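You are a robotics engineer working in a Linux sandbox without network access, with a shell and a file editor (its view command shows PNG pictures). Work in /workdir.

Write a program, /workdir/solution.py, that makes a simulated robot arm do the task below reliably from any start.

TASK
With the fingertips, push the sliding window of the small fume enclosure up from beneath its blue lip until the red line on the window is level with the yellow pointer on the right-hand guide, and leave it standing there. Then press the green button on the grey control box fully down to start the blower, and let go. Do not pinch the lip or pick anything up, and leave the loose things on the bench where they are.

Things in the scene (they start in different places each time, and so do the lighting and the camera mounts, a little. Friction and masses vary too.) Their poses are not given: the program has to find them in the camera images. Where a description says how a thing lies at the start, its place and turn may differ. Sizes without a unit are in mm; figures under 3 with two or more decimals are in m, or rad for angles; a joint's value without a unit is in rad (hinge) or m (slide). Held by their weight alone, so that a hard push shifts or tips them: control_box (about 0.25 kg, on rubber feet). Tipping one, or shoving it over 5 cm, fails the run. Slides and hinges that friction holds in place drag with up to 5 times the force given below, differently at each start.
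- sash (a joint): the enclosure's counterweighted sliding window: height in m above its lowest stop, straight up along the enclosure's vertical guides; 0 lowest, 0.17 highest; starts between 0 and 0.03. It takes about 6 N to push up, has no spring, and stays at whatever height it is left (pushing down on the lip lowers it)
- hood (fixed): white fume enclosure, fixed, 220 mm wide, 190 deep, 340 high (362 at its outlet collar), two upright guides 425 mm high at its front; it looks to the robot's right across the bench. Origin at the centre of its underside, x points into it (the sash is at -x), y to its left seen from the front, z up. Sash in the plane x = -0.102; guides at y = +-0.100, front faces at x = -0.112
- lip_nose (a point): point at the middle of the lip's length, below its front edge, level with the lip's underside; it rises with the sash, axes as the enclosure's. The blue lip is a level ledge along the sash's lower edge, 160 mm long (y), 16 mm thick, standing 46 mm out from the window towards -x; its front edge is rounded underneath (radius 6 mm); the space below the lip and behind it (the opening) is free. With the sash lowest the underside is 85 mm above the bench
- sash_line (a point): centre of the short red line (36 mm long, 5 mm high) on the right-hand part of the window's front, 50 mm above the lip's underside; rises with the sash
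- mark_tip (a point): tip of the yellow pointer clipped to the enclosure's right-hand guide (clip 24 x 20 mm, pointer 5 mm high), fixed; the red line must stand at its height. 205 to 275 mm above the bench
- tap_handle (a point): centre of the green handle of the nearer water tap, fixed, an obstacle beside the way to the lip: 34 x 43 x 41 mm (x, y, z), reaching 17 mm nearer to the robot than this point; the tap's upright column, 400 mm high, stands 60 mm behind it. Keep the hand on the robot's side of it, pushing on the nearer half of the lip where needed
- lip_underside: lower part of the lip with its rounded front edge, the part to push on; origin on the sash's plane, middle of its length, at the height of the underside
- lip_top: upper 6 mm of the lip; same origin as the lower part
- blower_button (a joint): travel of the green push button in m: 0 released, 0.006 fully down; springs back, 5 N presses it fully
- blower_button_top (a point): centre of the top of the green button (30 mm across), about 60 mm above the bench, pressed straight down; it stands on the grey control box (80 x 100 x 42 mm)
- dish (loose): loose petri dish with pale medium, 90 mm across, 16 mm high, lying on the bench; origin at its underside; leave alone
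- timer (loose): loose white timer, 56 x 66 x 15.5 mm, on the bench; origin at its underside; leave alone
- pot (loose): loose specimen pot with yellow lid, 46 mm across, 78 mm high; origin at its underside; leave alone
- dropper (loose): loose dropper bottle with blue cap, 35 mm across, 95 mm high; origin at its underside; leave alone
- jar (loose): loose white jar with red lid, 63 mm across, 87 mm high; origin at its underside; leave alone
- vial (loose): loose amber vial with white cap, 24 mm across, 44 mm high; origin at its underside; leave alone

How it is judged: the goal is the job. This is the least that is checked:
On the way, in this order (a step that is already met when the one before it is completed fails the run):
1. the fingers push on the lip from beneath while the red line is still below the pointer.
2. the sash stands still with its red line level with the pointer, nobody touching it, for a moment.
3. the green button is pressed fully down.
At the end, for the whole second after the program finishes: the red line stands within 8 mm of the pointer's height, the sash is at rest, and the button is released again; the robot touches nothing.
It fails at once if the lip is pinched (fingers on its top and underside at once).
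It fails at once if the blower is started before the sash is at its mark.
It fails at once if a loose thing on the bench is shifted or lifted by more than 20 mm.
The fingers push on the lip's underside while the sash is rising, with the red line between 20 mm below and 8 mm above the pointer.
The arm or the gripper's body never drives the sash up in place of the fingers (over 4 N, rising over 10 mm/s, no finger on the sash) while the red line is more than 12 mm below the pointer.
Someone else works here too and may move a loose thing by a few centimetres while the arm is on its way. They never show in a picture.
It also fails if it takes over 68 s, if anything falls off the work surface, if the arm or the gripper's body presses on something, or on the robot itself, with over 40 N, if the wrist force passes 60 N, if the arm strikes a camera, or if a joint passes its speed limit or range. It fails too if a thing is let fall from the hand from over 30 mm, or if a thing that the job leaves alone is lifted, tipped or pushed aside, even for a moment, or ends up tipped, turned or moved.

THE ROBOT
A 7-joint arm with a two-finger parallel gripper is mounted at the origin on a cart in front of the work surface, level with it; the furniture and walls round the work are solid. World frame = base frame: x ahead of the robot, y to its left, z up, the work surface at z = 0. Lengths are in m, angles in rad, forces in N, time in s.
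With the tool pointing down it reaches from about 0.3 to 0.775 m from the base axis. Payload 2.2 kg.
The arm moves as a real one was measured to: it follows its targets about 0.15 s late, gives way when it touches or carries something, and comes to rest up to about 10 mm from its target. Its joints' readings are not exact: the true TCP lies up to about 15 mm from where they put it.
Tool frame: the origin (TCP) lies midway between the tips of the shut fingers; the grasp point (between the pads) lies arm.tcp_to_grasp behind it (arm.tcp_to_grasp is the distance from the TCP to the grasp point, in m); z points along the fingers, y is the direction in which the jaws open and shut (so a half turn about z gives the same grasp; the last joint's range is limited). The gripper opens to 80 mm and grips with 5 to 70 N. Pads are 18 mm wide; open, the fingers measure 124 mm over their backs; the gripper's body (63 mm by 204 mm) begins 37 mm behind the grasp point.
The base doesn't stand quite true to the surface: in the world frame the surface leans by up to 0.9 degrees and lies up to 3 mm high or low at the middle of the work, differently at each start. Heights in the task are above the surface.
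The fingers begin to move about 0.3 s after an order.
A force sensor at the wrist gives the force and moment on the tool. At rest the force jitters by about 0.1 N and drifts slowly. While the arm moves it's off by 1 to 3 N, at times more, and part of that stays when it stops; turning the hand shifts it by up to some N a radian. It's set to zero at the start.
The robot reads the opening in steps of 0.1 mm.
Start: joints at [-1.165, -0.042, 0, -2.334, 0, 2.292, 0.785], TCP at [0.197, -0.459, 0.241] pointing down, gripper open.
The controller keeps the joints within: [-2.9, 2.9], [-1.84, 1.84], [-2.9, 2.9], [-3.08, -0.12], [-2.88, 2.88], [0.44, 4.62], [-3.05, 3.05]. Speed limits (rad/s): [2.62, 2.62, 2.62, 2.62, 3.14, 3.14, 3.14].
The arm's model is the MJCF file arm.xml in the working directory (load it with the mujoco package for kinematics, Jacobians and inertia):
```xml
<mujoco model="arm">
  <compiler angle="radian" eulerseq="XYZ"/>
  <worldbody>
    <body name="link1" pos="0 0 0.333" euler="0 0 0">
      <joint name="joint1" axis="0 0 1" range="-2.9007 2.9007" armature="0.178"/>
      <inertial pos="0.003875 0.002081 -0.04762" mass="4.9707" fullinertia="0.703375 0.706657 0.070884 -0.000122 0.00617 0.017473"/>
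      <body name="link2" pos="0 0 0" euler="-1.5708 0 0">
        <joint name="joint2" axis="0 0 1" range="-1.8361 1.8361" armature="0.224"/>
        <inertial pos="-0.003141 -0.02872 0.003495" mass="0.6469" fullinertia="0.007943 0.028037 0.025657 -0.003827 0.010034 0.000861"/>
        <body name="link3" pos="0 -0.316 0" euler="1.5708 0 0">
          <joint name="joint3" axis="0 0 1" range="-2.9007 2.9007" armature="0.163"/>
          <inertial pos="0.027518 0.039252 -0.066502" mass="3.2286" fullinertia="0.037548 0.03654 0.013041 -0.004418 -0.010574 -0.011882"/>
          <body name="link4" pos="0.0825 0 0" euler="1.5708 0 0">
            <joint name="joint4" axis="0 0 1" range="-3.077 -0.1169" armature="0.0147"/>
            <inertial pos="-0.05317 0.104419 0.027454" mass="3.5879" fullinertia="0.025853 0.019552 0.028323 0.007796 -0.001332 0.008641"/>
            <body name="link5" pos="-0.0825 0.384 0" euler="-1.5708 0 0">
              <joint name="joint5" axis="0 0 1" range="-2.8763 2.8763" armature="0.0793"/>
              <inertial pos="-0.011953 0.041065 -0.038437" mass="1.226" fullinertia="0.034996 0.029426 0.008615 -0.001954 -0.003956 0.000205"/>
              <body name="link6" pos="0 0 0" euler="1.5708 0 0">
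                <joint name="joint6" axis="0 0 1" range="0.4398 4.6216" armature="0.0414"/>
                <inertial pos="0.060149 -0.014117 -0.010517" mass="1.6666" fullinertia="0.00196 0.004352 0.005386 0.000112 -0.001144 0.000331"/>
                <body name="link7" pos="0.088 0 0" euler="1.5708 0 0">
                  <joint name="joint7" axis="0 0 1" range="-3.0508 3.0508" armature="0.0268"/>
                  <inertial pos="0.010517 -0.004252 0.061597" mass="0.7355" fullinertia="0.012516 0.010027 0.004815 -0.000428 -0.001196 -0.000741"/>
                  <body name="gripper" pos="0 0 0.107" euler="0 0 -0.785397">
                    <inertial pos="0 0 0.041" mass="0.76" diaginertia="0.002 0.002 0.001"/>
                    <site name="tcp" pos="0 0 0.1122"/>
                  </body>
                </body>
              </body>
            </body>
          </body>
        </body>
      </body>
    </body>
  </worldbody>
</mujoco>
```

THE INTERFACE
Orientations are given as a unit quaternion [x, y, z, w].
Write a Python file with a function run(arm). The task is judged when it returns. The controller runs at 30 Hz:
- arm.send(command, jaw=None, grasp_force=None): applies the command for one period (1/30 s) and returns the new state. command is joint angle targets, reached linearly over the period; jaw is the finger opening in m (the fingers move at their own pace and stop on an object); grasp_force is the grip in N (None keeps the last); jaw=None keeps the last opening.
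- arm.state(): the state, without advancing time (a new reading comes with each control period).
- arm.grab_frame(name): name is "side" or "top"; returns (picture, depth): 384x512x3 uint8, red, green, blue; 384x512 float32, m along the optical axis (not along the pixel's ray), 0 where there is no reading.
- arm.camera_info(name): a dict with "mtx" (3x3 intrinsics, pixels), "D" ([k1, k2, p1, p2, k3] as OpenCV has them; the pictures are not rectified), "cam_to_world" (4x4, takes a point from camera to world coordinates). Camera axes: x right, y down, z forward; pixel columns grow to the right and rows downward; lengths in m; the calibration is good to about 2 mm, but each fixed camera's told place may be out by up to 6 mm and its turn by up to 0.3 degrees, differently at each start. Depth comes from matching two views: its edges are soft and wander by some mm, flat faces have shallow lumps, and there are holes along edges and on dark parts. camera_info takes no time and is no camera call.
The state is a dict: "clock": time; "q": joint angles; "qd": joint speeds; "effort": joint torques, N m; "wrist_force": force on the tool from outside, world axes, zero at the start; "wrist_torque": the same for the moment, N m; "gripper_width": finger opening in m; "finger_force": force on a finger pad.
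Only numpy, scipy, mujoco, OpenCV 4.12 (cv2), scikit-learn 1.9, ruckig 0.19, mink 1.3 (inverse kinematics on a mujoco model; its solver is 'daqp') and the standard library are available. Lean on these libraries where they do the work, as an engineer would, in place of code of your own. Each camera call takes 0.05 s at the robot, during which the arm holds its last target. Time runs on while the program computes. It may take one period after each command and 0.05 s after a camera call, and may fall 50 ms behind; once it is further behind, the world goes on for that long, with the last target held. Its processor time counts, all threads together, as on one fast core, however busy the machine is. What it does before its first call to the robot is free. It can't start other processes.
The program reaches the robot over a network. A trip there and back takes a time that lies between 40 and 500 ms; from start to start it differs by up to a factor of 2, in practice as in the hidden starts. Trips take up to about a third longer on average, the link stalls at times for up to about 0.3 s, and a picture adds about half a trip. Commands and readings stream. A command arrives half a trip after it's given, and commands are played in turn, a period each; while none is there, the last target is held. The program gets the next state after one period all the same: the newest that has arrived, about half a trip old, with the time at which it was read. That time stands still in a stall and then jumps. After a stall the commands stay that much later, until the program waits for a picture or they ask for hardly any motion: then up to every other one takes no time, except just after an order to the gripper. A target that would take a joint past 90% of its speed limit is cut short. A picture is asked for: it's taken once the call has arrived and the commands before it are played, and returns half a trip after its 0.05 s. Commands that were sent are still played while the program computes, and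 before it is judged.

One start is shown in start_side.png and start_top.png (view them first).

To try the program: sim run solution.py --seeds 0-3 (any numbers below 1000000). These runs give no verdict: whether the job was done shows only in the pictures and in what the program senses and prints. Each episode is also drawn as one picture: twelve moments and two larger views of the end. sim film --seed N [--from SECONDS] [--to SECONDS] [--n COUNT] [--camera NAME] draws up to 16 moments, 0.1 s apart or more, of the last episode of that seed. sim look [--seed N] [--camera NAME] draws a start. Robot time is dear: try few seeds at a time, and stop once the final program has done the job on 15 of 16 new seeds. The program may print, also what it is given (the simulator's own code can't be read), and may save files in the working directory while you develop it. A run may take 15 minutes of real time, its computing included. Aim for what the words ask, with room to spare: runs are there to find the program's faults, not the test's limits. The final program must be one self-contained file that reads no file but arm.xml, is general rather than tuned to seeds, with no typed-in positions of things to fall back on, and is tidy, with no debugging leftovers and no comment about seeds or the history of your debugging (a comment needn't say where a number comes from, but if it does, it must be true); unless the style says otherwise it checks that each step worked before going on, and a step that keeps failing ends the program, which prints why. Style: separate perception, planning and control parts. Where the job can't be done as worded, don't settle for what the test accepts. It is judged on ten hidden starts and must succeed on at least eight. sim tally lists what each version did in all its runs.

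View /workdir/start_side.png

View /workdir/start_top.png

```bash
cd /workdir; ls -la; sim --help; sim run --help; sim look --help; sim film --help; nproc
```

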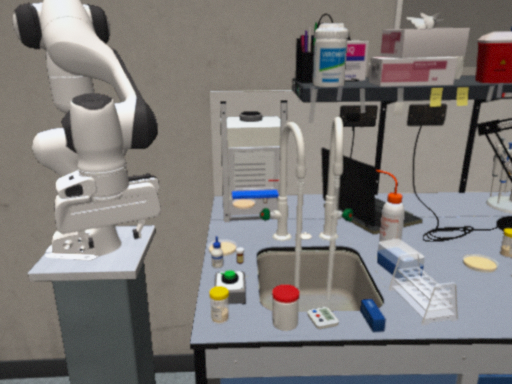

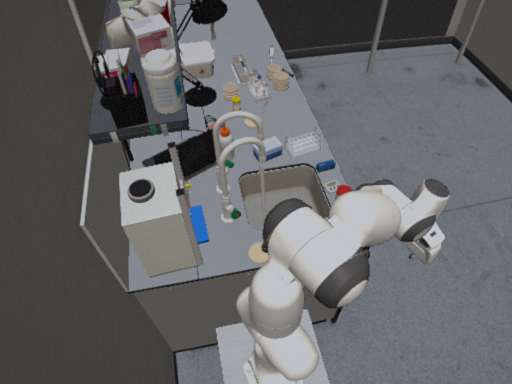

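```text
total 616
drwxr-xr-x  3 agent agent   4096 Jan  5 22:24 .
drwxr-xr-x 23 root  root    4096 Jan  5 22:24 ..
-rw-r--r--  1 agent agent   2540 Jan  1  1970 arm.xml
drwxr-xr-x  2 agent agent   4096 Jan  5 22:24 pics
-rw-r--r--  1 agent agent 308099 Jan  1  1970 start_side.png
-rw-r--r--  1 agent agent 300357 Jan  1  1970 start_top.png
usage: sim [-h] {run,look,film,tally} ...

positional arguments:
  {run,look,film,tally}

options:
  -h, --help            show this help message and exit
usage: sim run [-h] [--seeds SEEDS] [--film] program

positional arguments:
  program

options:
  -h, --help     show this help message and exit
  --seeds SEEDS
  --film
usage: sim look [-h] [--seed SEED] [--camera CAMERA]

options:
  -h, --help       show this help message and exit
  --seed SEED
  --camera CAMERA
usage: sim film [-h] [--seed SEED] [--from START] [--to STOP] [--n N]
                [--camera CAMERA]

options:
  -h, --help       show this help message and exit
  --seed SEED
  --from START
  --to STOP
  --n N
  --camera CAMERA
4
```

```bash
cd /workdir; mkdir -p data; cat > cap.py <<'E'
import numpy as np, pickle, os, time
def run(arm):
    d={}
    for c in ('side','top'):
        d[c]=dict(info=arm.camera_info(c),frames=[arm.grab_frame(c) for _ in range(4)])
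        print(arm.state()['clock'])
    d['state']=arm.state()
    print(d['state'],arm.tcp_to_grasp, d['side']['info'],d['top']['info'])
    pickle.dump(d,open('data/cap_%d.pkl'%(int(abs(d['side']['info']['cam_to_world'][0][3])*1e7)%100000),'wb'))
E
sim run cap.py --seeds 0-5; ls data pics
```

```text
seed 0: ran (2.87 s)
  peaks (forces smoothed over 0.04 s; joint_speed as a share of its limit): {'wrist_N': 0.05, 'joint_speed': 0.0}
  printed:
    0.7417
    1.5167
    {'clock': 1.5167, 'q': array([-1.16509992e+00, -4.21896691e-02,  1.02397673e-04, -2.33521577e+00,
           -7.73794381e-07,  2.29217916e+00,  7.85398619e-01]), 'qd': array([ 0.00026114, -0.00027819, -0.00028884,  0.00010588,  0.00043765,
           -0.00057771,  0.00056998]), 'effort': array([-8.97931419e-02, -2.65719059e+01, -1.09839995e-01,  2.09407720e+01,
            4.72364599e-01,  2.31527469e+00,  1.96949849e-02]), 'wrist_force': array([-0.03928303, -0.08122016, -0.01692839]), 'wrist_torque': array([-0.00154773, -0.00091629,  0.00187942]), 'finger_force': 0.0, 'gripper_width': 0.080556} 0.0088 {'mtx': array([[449.30112607,   0.        , 255.90294639],
           [  0.        , 449.30112607, 201.93283817],
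           [  0.        ,   0.        ,   1.        ]]), 'D': array([0.05813808, 0.        , 0.        , 0.        , 0.        ]), 'cam_to_world': array([[ 0.99805379, -0.04104747,  0.04694403,  0.44791754],
           [-0.0581601 , -0.34116272,  0.93820328, -1.297909  ],
           [-0.02249532, -0.93910761, -0.34288607,  0.62729209],
           [ 0.        ,  0.        ,  0.        ,  1.        ]])} {'mtx': array([[368.59911255,   0.        , 257.86144206],
           [  0.        , 368.59911255, 193.66530163],
           [  0.        ,   0.        ,   1.        ]]), 'D': array([-0.10276569,  0.        ,  0.        ,  0.        ,  0.        ]), 'cam_to_world': array([[-0.19700487, -0.7672782 ,  0.61030586, -0.27665942],
           [-0.9803941 ,  0.15675555, -0.11939471,  0.10866711],
           [-0.00405987, -0.62186161, -0.78311663,  1.20862609],
           [ 0.        ,  0.        ,  0.        ,  1.        ]])}
seed 1: ran (3.41 s)
  peaks (forces smoothed over 0.04 s; joint_speed as a share of its limit): {'wrist_N': 0.04, 'joint_speed': 0.0}
  printed:
    0.9833
    2.0333
    {'clock': 2.0333, 'q': array([-1.16509896e+00, -4.21947826e-02,  9.90762218e-05, -2.33521790e+00,
            1.49701785e-06,  2.29218055e+00,  7.85397989e-01]), 'qd': array([ 2.88475955e-04, -3.77075367e-04, -6.35884221e-04,  9.35134244e-04,
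            2.35599386e-04,  1.49300127e-04,  3.20243841e-05]), 'effort': array([ 3.21635010e-01, -2.66592075e+01,  2.83723897e-01,  2.09062110e+01,
            4.66518049e-01,  2.30699664e+00,  2.31916371e-02]), 'wrist_force': array([0.0720933 , 0.04066309, 0.05662934]), 'wrist_torque': array([ 0.00787673, -0.00227572, -0.00759116]), 'finger_force': 0.0, 'gripper_width': 0.080556} 0.0088 {'mtx': array([[449.30112607,   0.        , 255.90294639],
           [  0.        , 449.30112607, 201.93283817],
           [  0.        ,   0.        ,   1.        ]]), 'D': array([0.05813808, 0.        , 0.        , 0.        , 0.        ]), 'cam_to_world': array([[ 0.9988525 , -0.03745313,  0.02984859,  0.47352688],
           [-0.04191453, -0.38211078,  0.92316549, -1.28709492],
           [-0.02316997, -0.92335725, -0.38324214,  0.65957529],
           [ 0.        ,  0.        ,  0.        ,  1.        ]])} {'mtx': array([[368.59911255,   0.        , 257.86144206],
           [  0.        , 368.59911255, 193.66530163],
           [  0.        ,   0.        ,   1.        ]]), 'D': array([-0.10276569,  0.        ,  0.        ,  0.        ,  0.        ]), 'cam_to_world': array([[-0.23495315, -0.7771789 ,  0.58377219, -0.2622366 ],
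           [-0.9719444 ,  0.19464705, -0.13204778,  0.10904906],
           [-0.01100479, -0.59841915, -0.80110762,  1.2093123 ],
           [ 0.        ,  0.        ,  0.        ,  1.        ]])}
seed 2: ran (2.87 s)
  peaks (forces smoothed over 0.04 s; joint_speed as a share of its limit): {'wrist_N': 0.07, 'joint_speed': 0.0}
  printed:
    0.7333
    1.5167
    {'clock': 1.5167, 'q': array([-1.16510041e+00, -4.21908600e-02,  1.00613912e-04, -2.33521575e+00,
           -1.06076602e-06,  2.29218120e+00,  7.85400331e-01]), 'qd': array([-3.14101583e-04, -4.43983581e-05, -4.82384521e-04, -8.73834821e-05,
            5.86479676e-05, -5.57131741e-04, -5.19145555e-04]), 'effort': array([-1.79770562e-01, -2.65482471e+01, -2.11839313e-01,  2.09447478e+01,
            4.76239331e-01,  2.30332452e+00,  2.60444278e-02]), 'wrist_force': array([ 0.07826906, -0.02991751,  0.01957605]), 'wrist_torque': array([-0.00477207,  0.01423792,  0.00166509]), 'finger_force': 0.0, 'gripper_width': 0.080556} 0.0088 {'mtx': array([[449.30112607,   0.        , 255.90294639],
           [  0.        , 449.30112607, 201.93283817],
           [  0.        ,   0.        ,   1.        ]]), 'D': array([0.05813808, 0.        , 0.        , 0.        , 0.        ]), 'cam_to_world': array([[ 0.99864123, -0.02990757,  0.04267593,  0.4687104 ],
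           [-0.05028564, -0.33811238,  0.93976134, -1.29941524],
           [-0.01367672, -0.9406304 , -0.33915688,  0.63960416],
           [ 0.        ,  0.        ,  0.        ,  1.        ]])} {'mtx': array([[368.59911255,   0.        , 257.86144206],
           [  0.        , 368.59911255, 193.66530163],
           [  0.        ,   0.        ,   1.        ]]), 'D': array([-0.10276569,  0.        ,  0.        ,  0.        ,  0.        ]), 'cam_to_world': array([[-0.21871615, -0.76668408,  0.60362138, -0.29416535],
           [-0.9753156 ,  0.19102065, -0.11077273,  0.08775505],
           [-0.03037646, -0.61294913, -0.78953824,  1.22755121],
           [ 0.        ,  0.        ,  0.        ,  1.        ]])}
seed 3: ran (2.75 s)
  peaks (forces smoothed over 0.04 s; joint_speed as a share of its limit): {'wrist_N': 0.06, 'joint_speed': 0.0}
  printed:
    0.675
    1.4083
    {'clock': 1.4083, 'q': array([-1.16509897e+00, -4.21972442e-02,  1.33932310e-04, -2.33522205e+00,
            2.68501723e-06,  2.29218223e+00,  7.85396709e-01]), 'qd': array([-0.00049499,  0.00095428,  0.00053582,  0.00048848, -0.00023999,
            0.00026963, -0.00058551]), 'effort': array([-4.07020669e-01, -2.67853983e+01, -4.58733798e-01,  2.08318804e+01,
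            4.69244732e-01,  2.28879902e+00,  2.16031837e-02]), 'wrist_force': array([ 0.02974256, -0.15609824, -0.18692216]), 'wrist_torque': array([ 0.00072436,  0.0121747 , -0.00234406]), 'finger_force': 0.0, 'gripper_width': 0.080556} 0.0088 {'mtx': array([[449.30112607,   0.        , 255.90294639],
           [  0.        , 449.30112607, 201.93283817],
           [  0.        ,   0.        ,   1.        ]]), 'D': array([0.05813808, 0.        , 0.        , 0.        , 0.        ]), 'cam_to_world': array([[ 0.99783456,  0.01968737,  0.06275825,  0.43776713],
           [-0.0512866 , -0.36450916,  0.9297864 , -1.29793128],
           [ 0.041181  , -0.93099167, -0.36271014,  0.64107846],
           [ 0.        ,  0.        ,  0.        ,  1.        ]])} {'mtx': array([[368.59911255,   0.        , 257.86144206],
           [  0.        , 368.59911255, 193.66530163],
           [  0.        ,   0.        ,   1.        ]]), 'D': array([-0.10276569,  0.        ,  0.        ,  0.        ,  0.        ]), 'cam_to_world': array([[-0.20040016, -0.76699868,  0.60955131, -0.29379083],
           [-0.97964679,  0.16417336, -0.1154958 ,  0.094855  ],
           [-0.01148696, -0.62029036, -0.78428816,  1.20996116],
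           [ 0.        ,  0.        ,  0.        ,  1.        ]])}
seed 4: ran (3.18 s)
  peaks (forces smoothed over 0.04 s; joint_speed as a share of its limit): {'wrist_N': 0.04, 'joint_speed': 0.0}
  printed:
    0.875
    1.8167
    {'clock': 1.8167, 'q': array([-1.16510229e+00, -4.21945674e-02,  1.00001087e-04, -2.33521759e+00,
           -2.05866550e-06,  2.29218119e+00,  7.85400753e-01]), 'qd': array([ 5.49567072e-04, -5.08720537e-04,  1.42172519e-05, -3.23025436e-04,
            5.39382542e-04, -1.66915276e-03, -6.55182073e-04]), 'effort': array([ 2.49123233e-01, -2.67307825e+01,  2.24036037e-01,  2.08696840e+01,
            4.71796127e-01,  2.30478849e+00,  2.37408819e-02]), 'wrist_force': array([0.01344573, 0.13600925, 0.10917464]), 'wrist_torque': array([ 0.01224147, -0.00013747, -0.01228106]), 'finger_force': 0.0, 'gripper_width': 0.080556} 0.0088 {'mtx': array([[449.30112607,   0.        , 255.90294639],
           [  0.        , 449.30112607, 201.93283817],
           [  0.        ,   0.        ,   1.        ]]), 'D': array([0.05813808, 0.        , 0.        , 0.        , 0.        ]), 'cam_to_world': array([[ 0.99870839, -0.00701111,  0.05032289,  0.46115516],
           [-0.04938149, -0.36705951,  0.92888578, -1.28459944],
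           [ 0.01195897, -0.93017104, -0.36693163,  0.665972  ],
           [ 0.        ,  0.        ,  0.        ,  1.        ]])} {'mtx': array([[368.59911255,   0.        , 257.86144206],
           [  0.        , 368.59911255, 193.66530163],
           [  0.        ,   0.        ,   1.        ]]), 'D': array([-0.10276569,  0.        ,  0.        ,  0.        ,  0.        ]), 'cam_to_world': array([[-0.23353855, -0.762128  ,  0.60383827, -0.26473127],
           [-0.9722501 ,  0.1918212 , -0.13391925,  0.11043534],
           [-0.01376537, -0.61835713, -0.78577667,  1.20579945],
           [ 0.        ,  0.        ,  0.        ,  1.        ]])}
seed 5: ran (2.98 s)
  peaks (forces smoothed over 0.04 s; joint_speed as a share of its limit): {'wrist_N': 0.08, 'joint_speed': 0.0}
  printed:
    0.7917
    1.6333
    {'clock': 1.6333, 'q': array([-1.16509904e+00, -4.21883061e-02,  1.00349150e-04, -2.33521558e+00,
           -8.52669992e-07,  2.29218320e+00,  7.85401862e-01]), 'qd': array([ 7.19860356e-04,  7.14937946e-05,  9.70912432e-04,  9.33655895e-04,
           -2.85554816e-04,  3.90340441e-06,  6.89155503e-04]), 'effort': array([-1.36105736e-01, -2.64804673e+01, -1.81119169e-01,  2.09849008e+01,
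            4.82388177e-01,  2.32495042e+00,  1.67434092e-02]), 'wrist_force': array([-0.09531385, -0.00924236, -0.1331337 ]), 'wrist_torque': array([-0.01524311, -0.00373494, -0.00509884]), 'finger_force': 0.0, 'gripper_width': 0.080556} 0.0088 {'mtx': array([[449.30112607,   0.        , 255.90294639],
           [  0.        , 449.30112607, 201.93283817],
           [  0.        ,   0.        ,   1.        ]]), 'D': array([0.05813808, 0.        , 0.        , 0.        , 0.        ]), 'cam_to_world': array([[ 0.99929658, -0.02989438,  0.02264218,  0.4774718 ],
           [-0.03144563, -0.33898881,  0.94026473, -1.30517965],
           [-0.02043319, -0.94031533, -0.33969041,  0.62612113],
           [ 0.        ,  0.        ,  0.        ,  1.        ]])} {'mtx': array([[368.59911255,   0.        , 257.86144206],
           [  0.        , 368.59911255, 193.66530163],
           [  0.        ,   0.        ,   1.        ]]), 'D': array([-0.10276569,  0.        ,  0.        ,  0.        ,  0.        ]), 'cam_to_world': array([[-0.21526101, -0.75989956,  0.61336397, -0.30157921],
           [-0.97628901,  0.18215888, -0.11695259,  0.09099145],
           [-0.02285747, -0.62399584, -0.78109329,  1.22915158],
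           [ 0.        ,  0.        ,  0.        ,  1.        ]])}
6 run
data:
cap_11551.pkl
cap_35268.pkl
cap_74718.pkl
cap_77671.pkl
cap_79175.pkl
cap_87104.pkl

pics:
```

```bash
cd /workdir/data; mv cap_79175.pkl s0.pkl; mv cap_35268.pkl s1.pkl; mv cap_87104.pkl s2.pkl; mv cap_77671.pkl s3.pkl; mv cap_11551.pkl s4.pkl; mv cap_74718.pkl s5.pkl; cd ..; cat > v.py <<'E'
import pickle,cv2,numpy as np
ims=[];it=[]
for s in range(6):
    d=pickle.load(open(f'data/s{s}.pkl','rb'))
    im=np.mean([f[0] for f in d['side']['frames']],0).astype(np.uint8)
    ims.append(cv2.resize(im[60:350,170:370,::-1],None,fx=3,fy=3,interpolation=cv2.INTER_CUBIC))
    im=np.mean([f[0] for f in d['top']['frames']],0).astype(np.uint8)
    it.append(cv2.resize(im[90:300,90:290,::-1],None,fx=3,fy=3,interpolation=cv2.INTER_CUBIC))
cv2.imwrite('pics/a.png',np.vstack([np.hstack(ims[:3]),np.hstack(ims[3:])]))
cv2.imwrite('pics/b.png',np.vstack([np.hstack(it[:3]),np.hstack(it[3:])]))
E
python v.py; python -c "import matplotlib; print(matplotlib.__version__)"; ls pics
```

View /workdir/pics/a.png

View /workdir/pics/b.png

```text
a.png
b.png
Traceback (most recent call last):
  File "<string>", line 1, in <module>
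    import matplotlib; print(matplotlib.__version__)
    ^^^^^^^^^^^^^^^^^
ModuleNotFoundError: No module named 'matplotlib'
```

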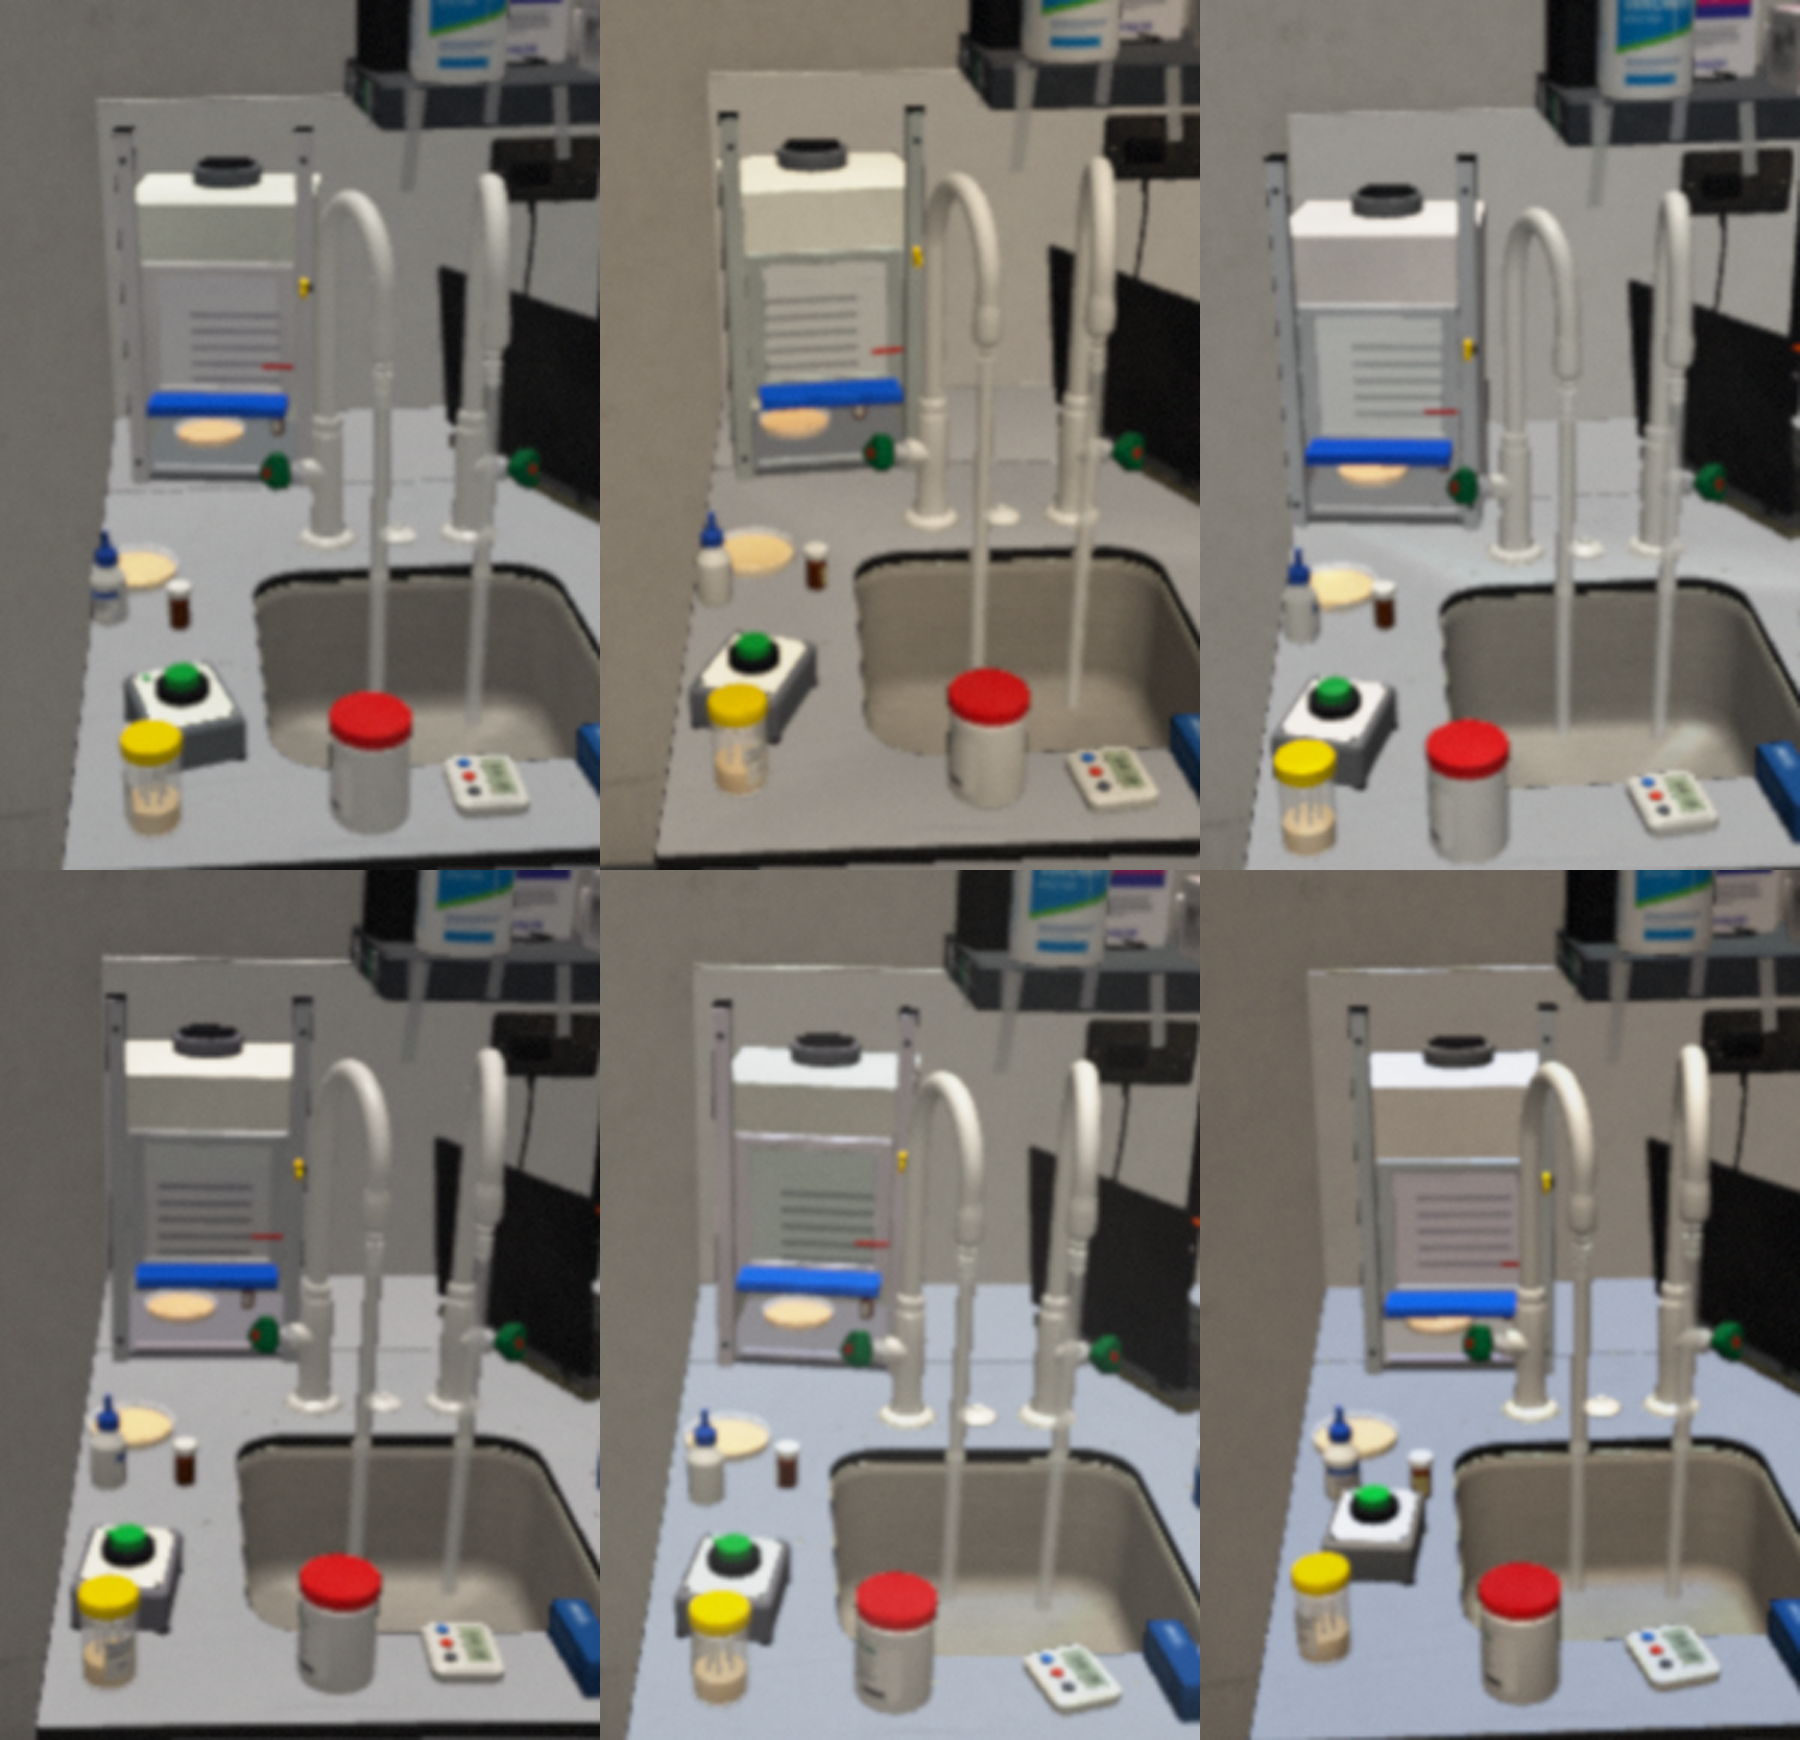

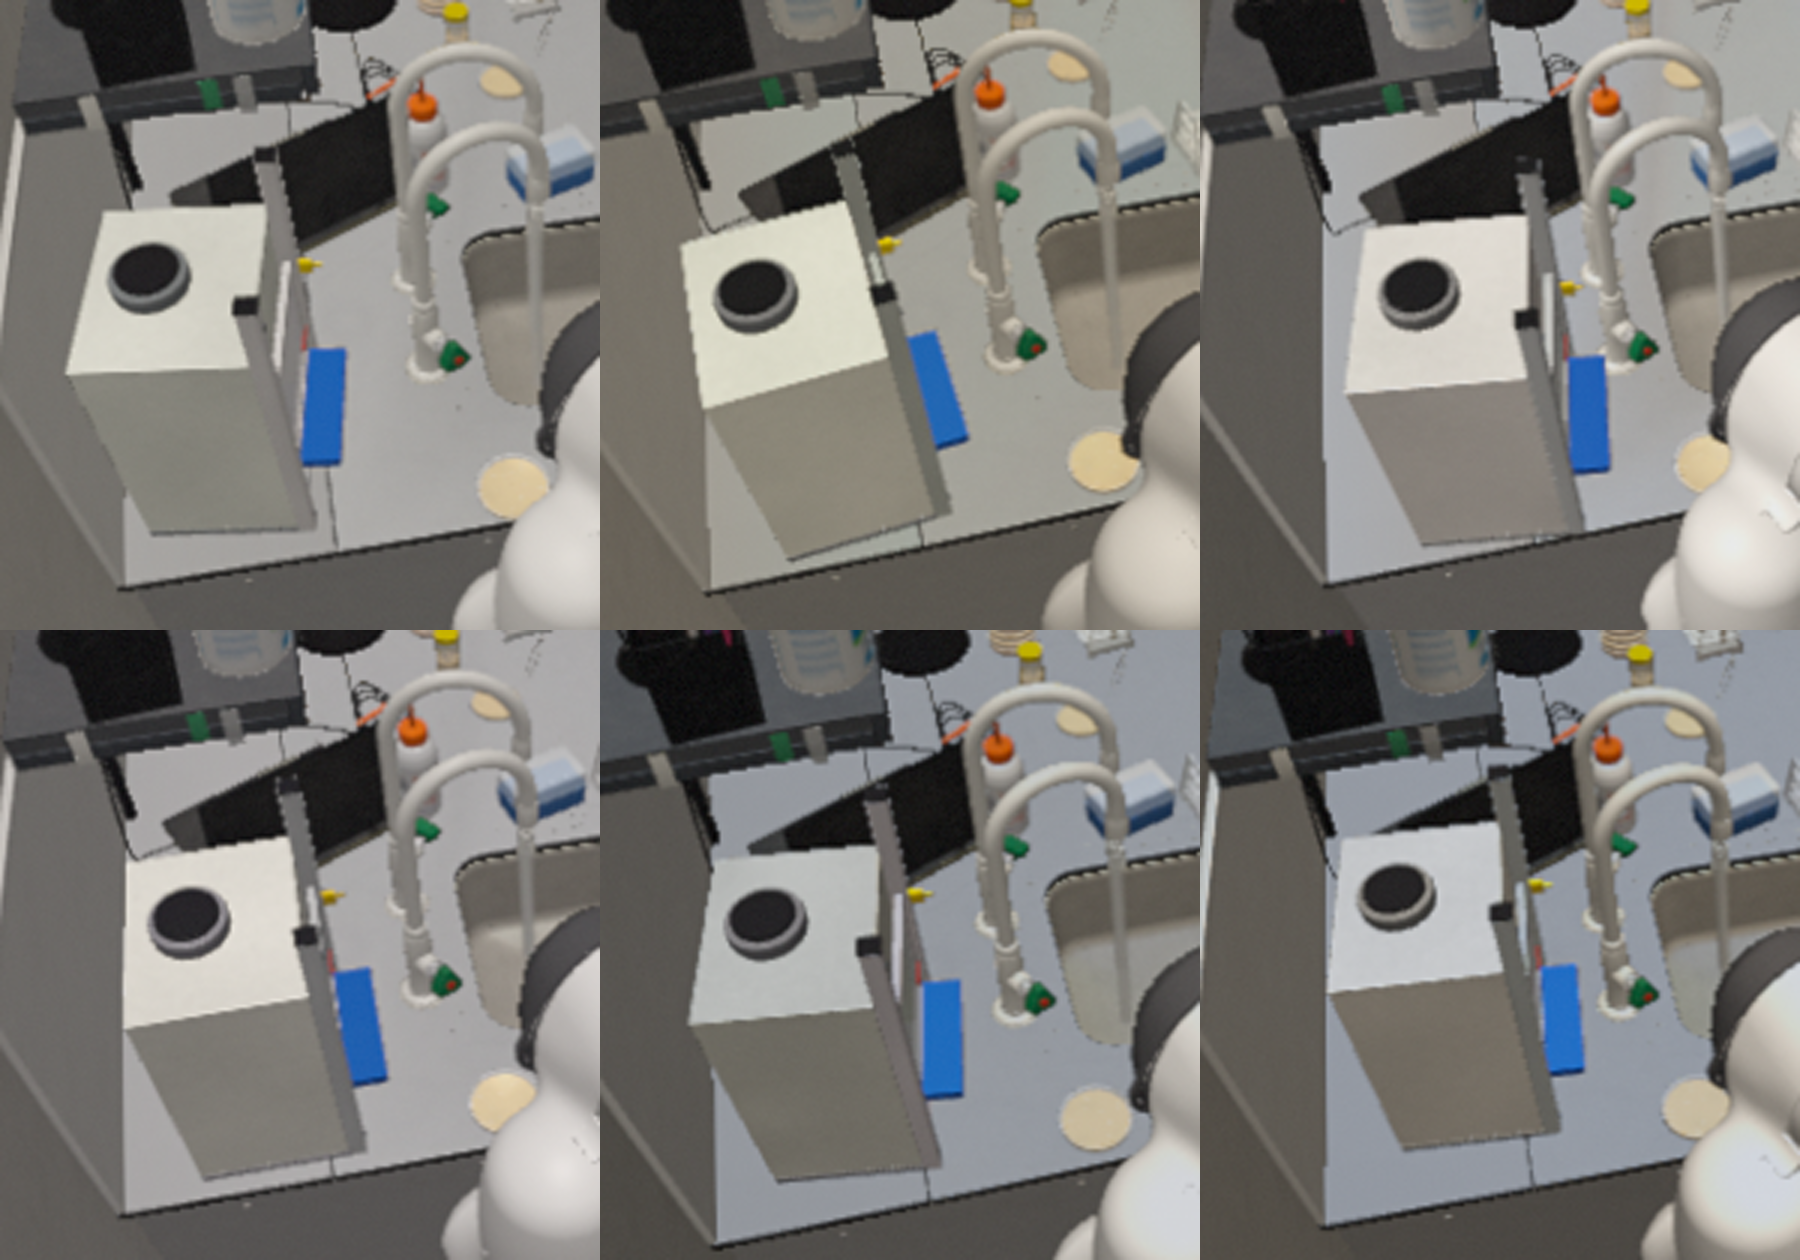

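```bash
cd /workdir; cat > u.py <<'E'
import pickle,cv2,numpy as np,warnings
warnings.simplefilter('ignore')
np.set_printoptions(precision=4,suppress=True,linewidth=200)
def load(s,c):
    d=pickle.load(open(f'data/s{s}.pkl','rb'))[c]
    im=np.mean([f[0] for f in d['frames']],0)
    D=np.array([f[1] for f in d['frames']]);D[D==0]=np.nan
    dep=np.nanmedian(D,0)
    i=d['info'];v,u=np.mgrid[:384,:512]
    r=cv2.undistortPoints(np.stack([u,v],-1).reshape(-1,1,2).astype(float),i['mtx'],i['D']).reshape(384,512,2)
    P=np.dstack([r,np.ones((384,512))])*dep[...,None]
    T=i['cam_to_world']
    return im,P@T[:3,:3].T+T[:3,3],i,D
E
cat > v2.py <<'E'
from u import *
out=[]
for s in range(6):
  M=np.zeros((600,1100,3),np.uint8)
  for c in ('side','top'):
    im,P,i,D=load(s,c)
    hsv=cv2.cvtColor(im.astype(np.uint8),cv2.COLOR_RGB2HSV)
    for n,(a,b,sm) in dict(blue=(100,125,150),yel=(20,35,140),green=(55,90,120),red=(170,8,80)).items():
        h=hsv[...,0]
        m=(((h>=a)&(h<=b)) if a<b else ((h>=a)|(h<=b)))&(hsv[...,1]>sm)&(hsv[...,2]>50)
        k,l,st,ce=cv2.connectedComponentsWithStats(m.astype(np.uint8))
        for j in range(1,k):
            p=np.nanmedian(P[l==j],0)
            if st[j,4]>=6 and .2<p[0]<.65 and p[2]<.35 and p[2]>0: print(s,c,n,st[j,4],ce[j].round(1),p,np.isfinite(P[l==j][:,0]).mean().round(2))
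    print('noise',np.nanmedian(np.nanstd(D,0)))
    p=P.reshape(-1,3);col=im.reshape(-1,3);ok=np.isfinite(p[:,0])&(p[:,2]>-.02)&(p[:,2]<.7)&(p[:,0]>.2)&(p[:,0]<.795)&(p[:,1]>-.45)&(p[:,1]<.645)
    p=p[ok];col=col[ok]
    for j in np.argsort(p[:,2]):
        if c=='top' and p[j,2]<.02: continue
        cv2.circle(M,(int((.65-p[j,1])*1000),int((.8-p[j,0])*1000)),1,col[j][::-1].tolist(),-1)
  for x in range(0,1100,100): cv2.line(M,(x+50,0),(x+50,600),(0,90,90));cv2.putText(M,'%.1f'%(.6-x/1000),(x+50,590),0,.5,(0,255,255))
  for x in range(0,600,100): cv2.line(M,(0,x),(1100,x),(0,90,90));cv2.putText(M,'%.1f'%(.8-x/1000),(0,x),0,.5,(0,255,255))
  out.append(M)
cv2.imwrite('pics/a.png',np.vstack([out[0],out[2],out[5]]))
z=[]
for s in range(6):
  r=[]
  for c in ('side','top'):
    im,P,i,D=load(s,c)
    hsv=cv2.cvtColor(im.astype(np.uint8),cv2.COLOR_RGB2HSV)
    m=(hsv[...,0]>20)&(hsv[...,0]<35)&(hsv[...,1]>140)&(P[...,2]>.15)&(P[...,2]<.3)&(P[...,0]<.7)
    v,u=np.argwhere(m).mean(0).astype(int)
    r.append(cv2.resize(im[v-10:v+10,u-10:u+10,::-1].astype(np.uint8),None,fx=14,fy=14,interpolation=0))
  z.append(np.vstack(r))
cv2.imwrite('pics/b.png',np.hstack(z))
E
python v2.py
```

View /workdir/pics/a.png

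View /workdir/pics/b.png

```text
0 side blue 320 [241.6 194.5] [0.4702 0.1724 0.1216] 0.98
0 side blue 31 [204.7 244.5] [ 0.3575 -0.1209  0.0736] 1.0
0 side yel 16 [270.9 155.5] [0.5762 0.1752 0.2537] 1.0
0 side yel 262 [220.1 307.1] [ 0.4064 -0.4457  0.0745] 1.0
0 side green 59 [262.4 216.5] [0.5315 0.0069 0.1018] 0.98
0 side green 87 [230.2 285.3] [ 0.4282 -0.3348  0.0602] 1.0
0 side red 19 [262.3 181.5] [0.5458 0.1962 0.1551] 1.0
0 side red 493 [293.1 299.6] [ 0.5691 -0.4464  0.0826] 0.91
0 side red 12 [326.  318.2] [ 0.6469 -0.4207  0.0145] 1.0
noise 0.0026921867
0 top blue 464 [197.6 225.5] [0.469  0.1801 0.1247] 1.0
0 top yel 22 [191.6 178. ] [0.5815 0.174  0.2523] 0.91
0 top green 43 [240. 208.] [0.528  0.0202 0.1075] 1.0
0 top red 60 [349.2 181.8] [ 0.5843 -0.4267  0.0863] 0.95
0 top red 8 [190.9 203.2] [0.5451 0.1918 0.1605] 1.0
noise 0.002991164
1 side blue 344 [247.  190.8] [0.4935 0.1323 0.1149] 0.97
1 side blue 28 [206.8 238.3] [ 0.3678 -0.1254  0.0689] 0.96
1 side yel 19 [275.2 145.2] [0.5876 0.1495 0.2662] 1.0
1 side yel 250 [215.2 294.8] [ 0.4036 -0.4165  0.0737] 1.0
1 side green 59 [263.8 210. ] [0.5398 0.0046 0.0936] 1.0
1 side green 85 [220.8 275.1] [ 0.4129 -0.3136  0.0601] 1.0
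1 side red 25 [265.8 176.3] [0.5579 0.1729 0.148 ] 1.0
1 side red 485 [299.3 291.9] [ 0.595  -0.432   0.0804] 0.94
noise 0.0026993777
1 top blue 379 [202. 220.] [0.4671 0.1475 0.1114] 0.94
1 top yel 25 [185.4 171. ] [0.5927 0.1709 0.2472] 0.8
1 top green 43 [232.2 204.3] [0.5272 0.0296 0.0936] 1.0
1 top red 174 [338.2 172.8] [ 0.5861 -0.4135  0.0784] 0.98
noise 0.0030718578
2 side blue 361 [229.1 210.2] [0.4393 0.0903 0.1137] 0.96
2 side blue 29 [202.4 250.9] [ 0.3657 -0.1263  0.0719] 1.0
2 side yel 18 [258.9 176.2] [0.5432 0.0964 0.2246] 1.0
2 side yel 274 [204.5 313.8] [ 0.3904 -0.4459  0.0735] 1.0
2 side green 60 [258.4 221.6] [0.5343 0.0068 0.1029] 1.0
2 side green 90 [214.3 290.2] [ 0.4066 -0.3255  0.0576] 1.0
2 side red 15 [250.3 196.7] [0.5167 0.1124 0.1482] 1.0
2 side red 496 [258.9 309.2] [ 0.5104 -0.4492  0.0828] 0.94
noise 0.0027079238
2 top blue 455 [218.9 227.9] [0.4417 0.1019 0.1137] 0.99
2 top yel 18 [212.4 185.3] [0.561  0.0971 0.2084] 0.78
2 top green 42 [236.2 205.2] [0.53   0.023  0.1056] 1.0
2 top red 14 [211.4 205.5] [0.5348 0.1127 0.1358] 1.0
noise 0.00315498
3 side blue 351 [238.  194.8] [0.4691 0.1206 0.1139] 0.99
3 side blue 23 [205.6 242.7] [ 0.3778 -0.1425  0.0625] 1.0
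3 side yel 18 [269.1 159.2] [0.5719 0.1414 0.2335] 1.0
3 side yel 256 [205.7 302.1] [ 0.3935 -0.4403  0.067 ] 1.0
3 side green 61 [258.5 214.4] [0.5346 0.009  0.0899] 0.93
3 side green 95 [212.1 282.4] [ 0.4035 -0.3354  0.0481] 0.98
3 side red 20 [258.5 181.5] [0.5398 0.154  0.149 ] 0.95
3 side red 6 [230.7 256.2] [ 0.4492 -0.1418  0.0207] 1.0
3 side red 476 [282.9 296.8] [ 0.5684 -0.4383  0.0777] 0.96
noise 0.0027133282
3 top blue 442 [209.6 221.8] [0.462  0.1285 0.1187] 0.96
3 top yel 19 [199.5 178.4] [0.5738 0.1395 0.2328] 0.79
3 top green 43 [237.3 206.5] [0.5264 0.0199 0.0958] 1.0
3 top red 12 [199.7 200.1] [0.5277 0.148  0.1806] 0.17
noise 0.0030670287
4 side blue 335 [239.3 196.7] [0.4808 0.1292 0.1283] 1.0
4 side blue 18 [204.5 247.6] [ 0.3776 -0.1382  0.0742] 1.0
4 side yel 11 [270.5 156.3] [0.5824 0.1197 0.2694] 1.0
4 side yel 256 [209.1 307.2] [ 0.4064 -0.4341  0.0799] 1.0
4 side green 52 [256.4 218.9] [0.5327 0.0019 0.1011] 1.0
4 side green 81 [214.2 285.4] [ 0.4126 -0.32    0.063 ] 1.0
4 side red 26 [259.8 184.2] [0.5507 0.1566 0.1615] 1.0
4 side red 30 [231.9 260.1] [ 0.4563 -0.1183  0.0222] 1.0
4 side red 482 [268.4 303.1] [ 0.5374 -0.4359  0.0868] 0.88
noise 0.00269835
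4 top blue 473 [203.6 226.3] [0.4725 0.1448 0.1222] 1.0
4 top yel 24 [195.2 177.9] [0.5892 0.1412 0.2501] 0.75
4 top green 44 [235.1 212.3] [0.5236 0.0247 0.0949] 1.0
4 top red 73 [343.8 187.8] [ 0.5479 -0.4137  0.0805] 0.96
4 top red 14 [195.5 204. ] [0.5426 0.1578 0.1683] 1.0
noise 0.0030753596
5 side blue 317 [253.4 204.2] [0.5048 0.1127 0.1073] 0.99
5 side blue 26 [216.1 246.6] [ 0.3889 -0.1377  0.0717] 1.0
5 side yel 19 [285.  163.7] [0.6097 0.1181 0.2433] 1.0
5 side yel 231 [210.1 294.1] [ 0.388  -0.3908  0.0717] 0.99
5 side green 62 [263.1 217. ] [0.5301 0.0077 0.099 ] 0.94
5 side green 83 [227.2 268.8] [ 0.4232 -0.2468  0.0561] 0.98
5 side red 8 [273.  190.6] [0.5711 0.1398 0.1429] 1.0
5 side red 495 [276.1 299.9] [ 0.5406 -0.4409  0.0803] 0.94
5 side red 8 [321.5 319.5] [ 0.6445 -0.42    0.0124] 1.0
noise 0.0027206417
5 top blue 417 [210.2 219.6] [0.5043 0.1217 0.1001] 1.0
5 top yel 18 [201.8 174.5] [0.6199 0.1225 0.2267] 0.89
5 top green 43 [236.6 210.5] [0.5276 0.0187 0.0945] 1.0
5 top red 12 [202.3 198.8] [0.6048 0.1377 0.1134] 1.0
noise 0.0032041436
```

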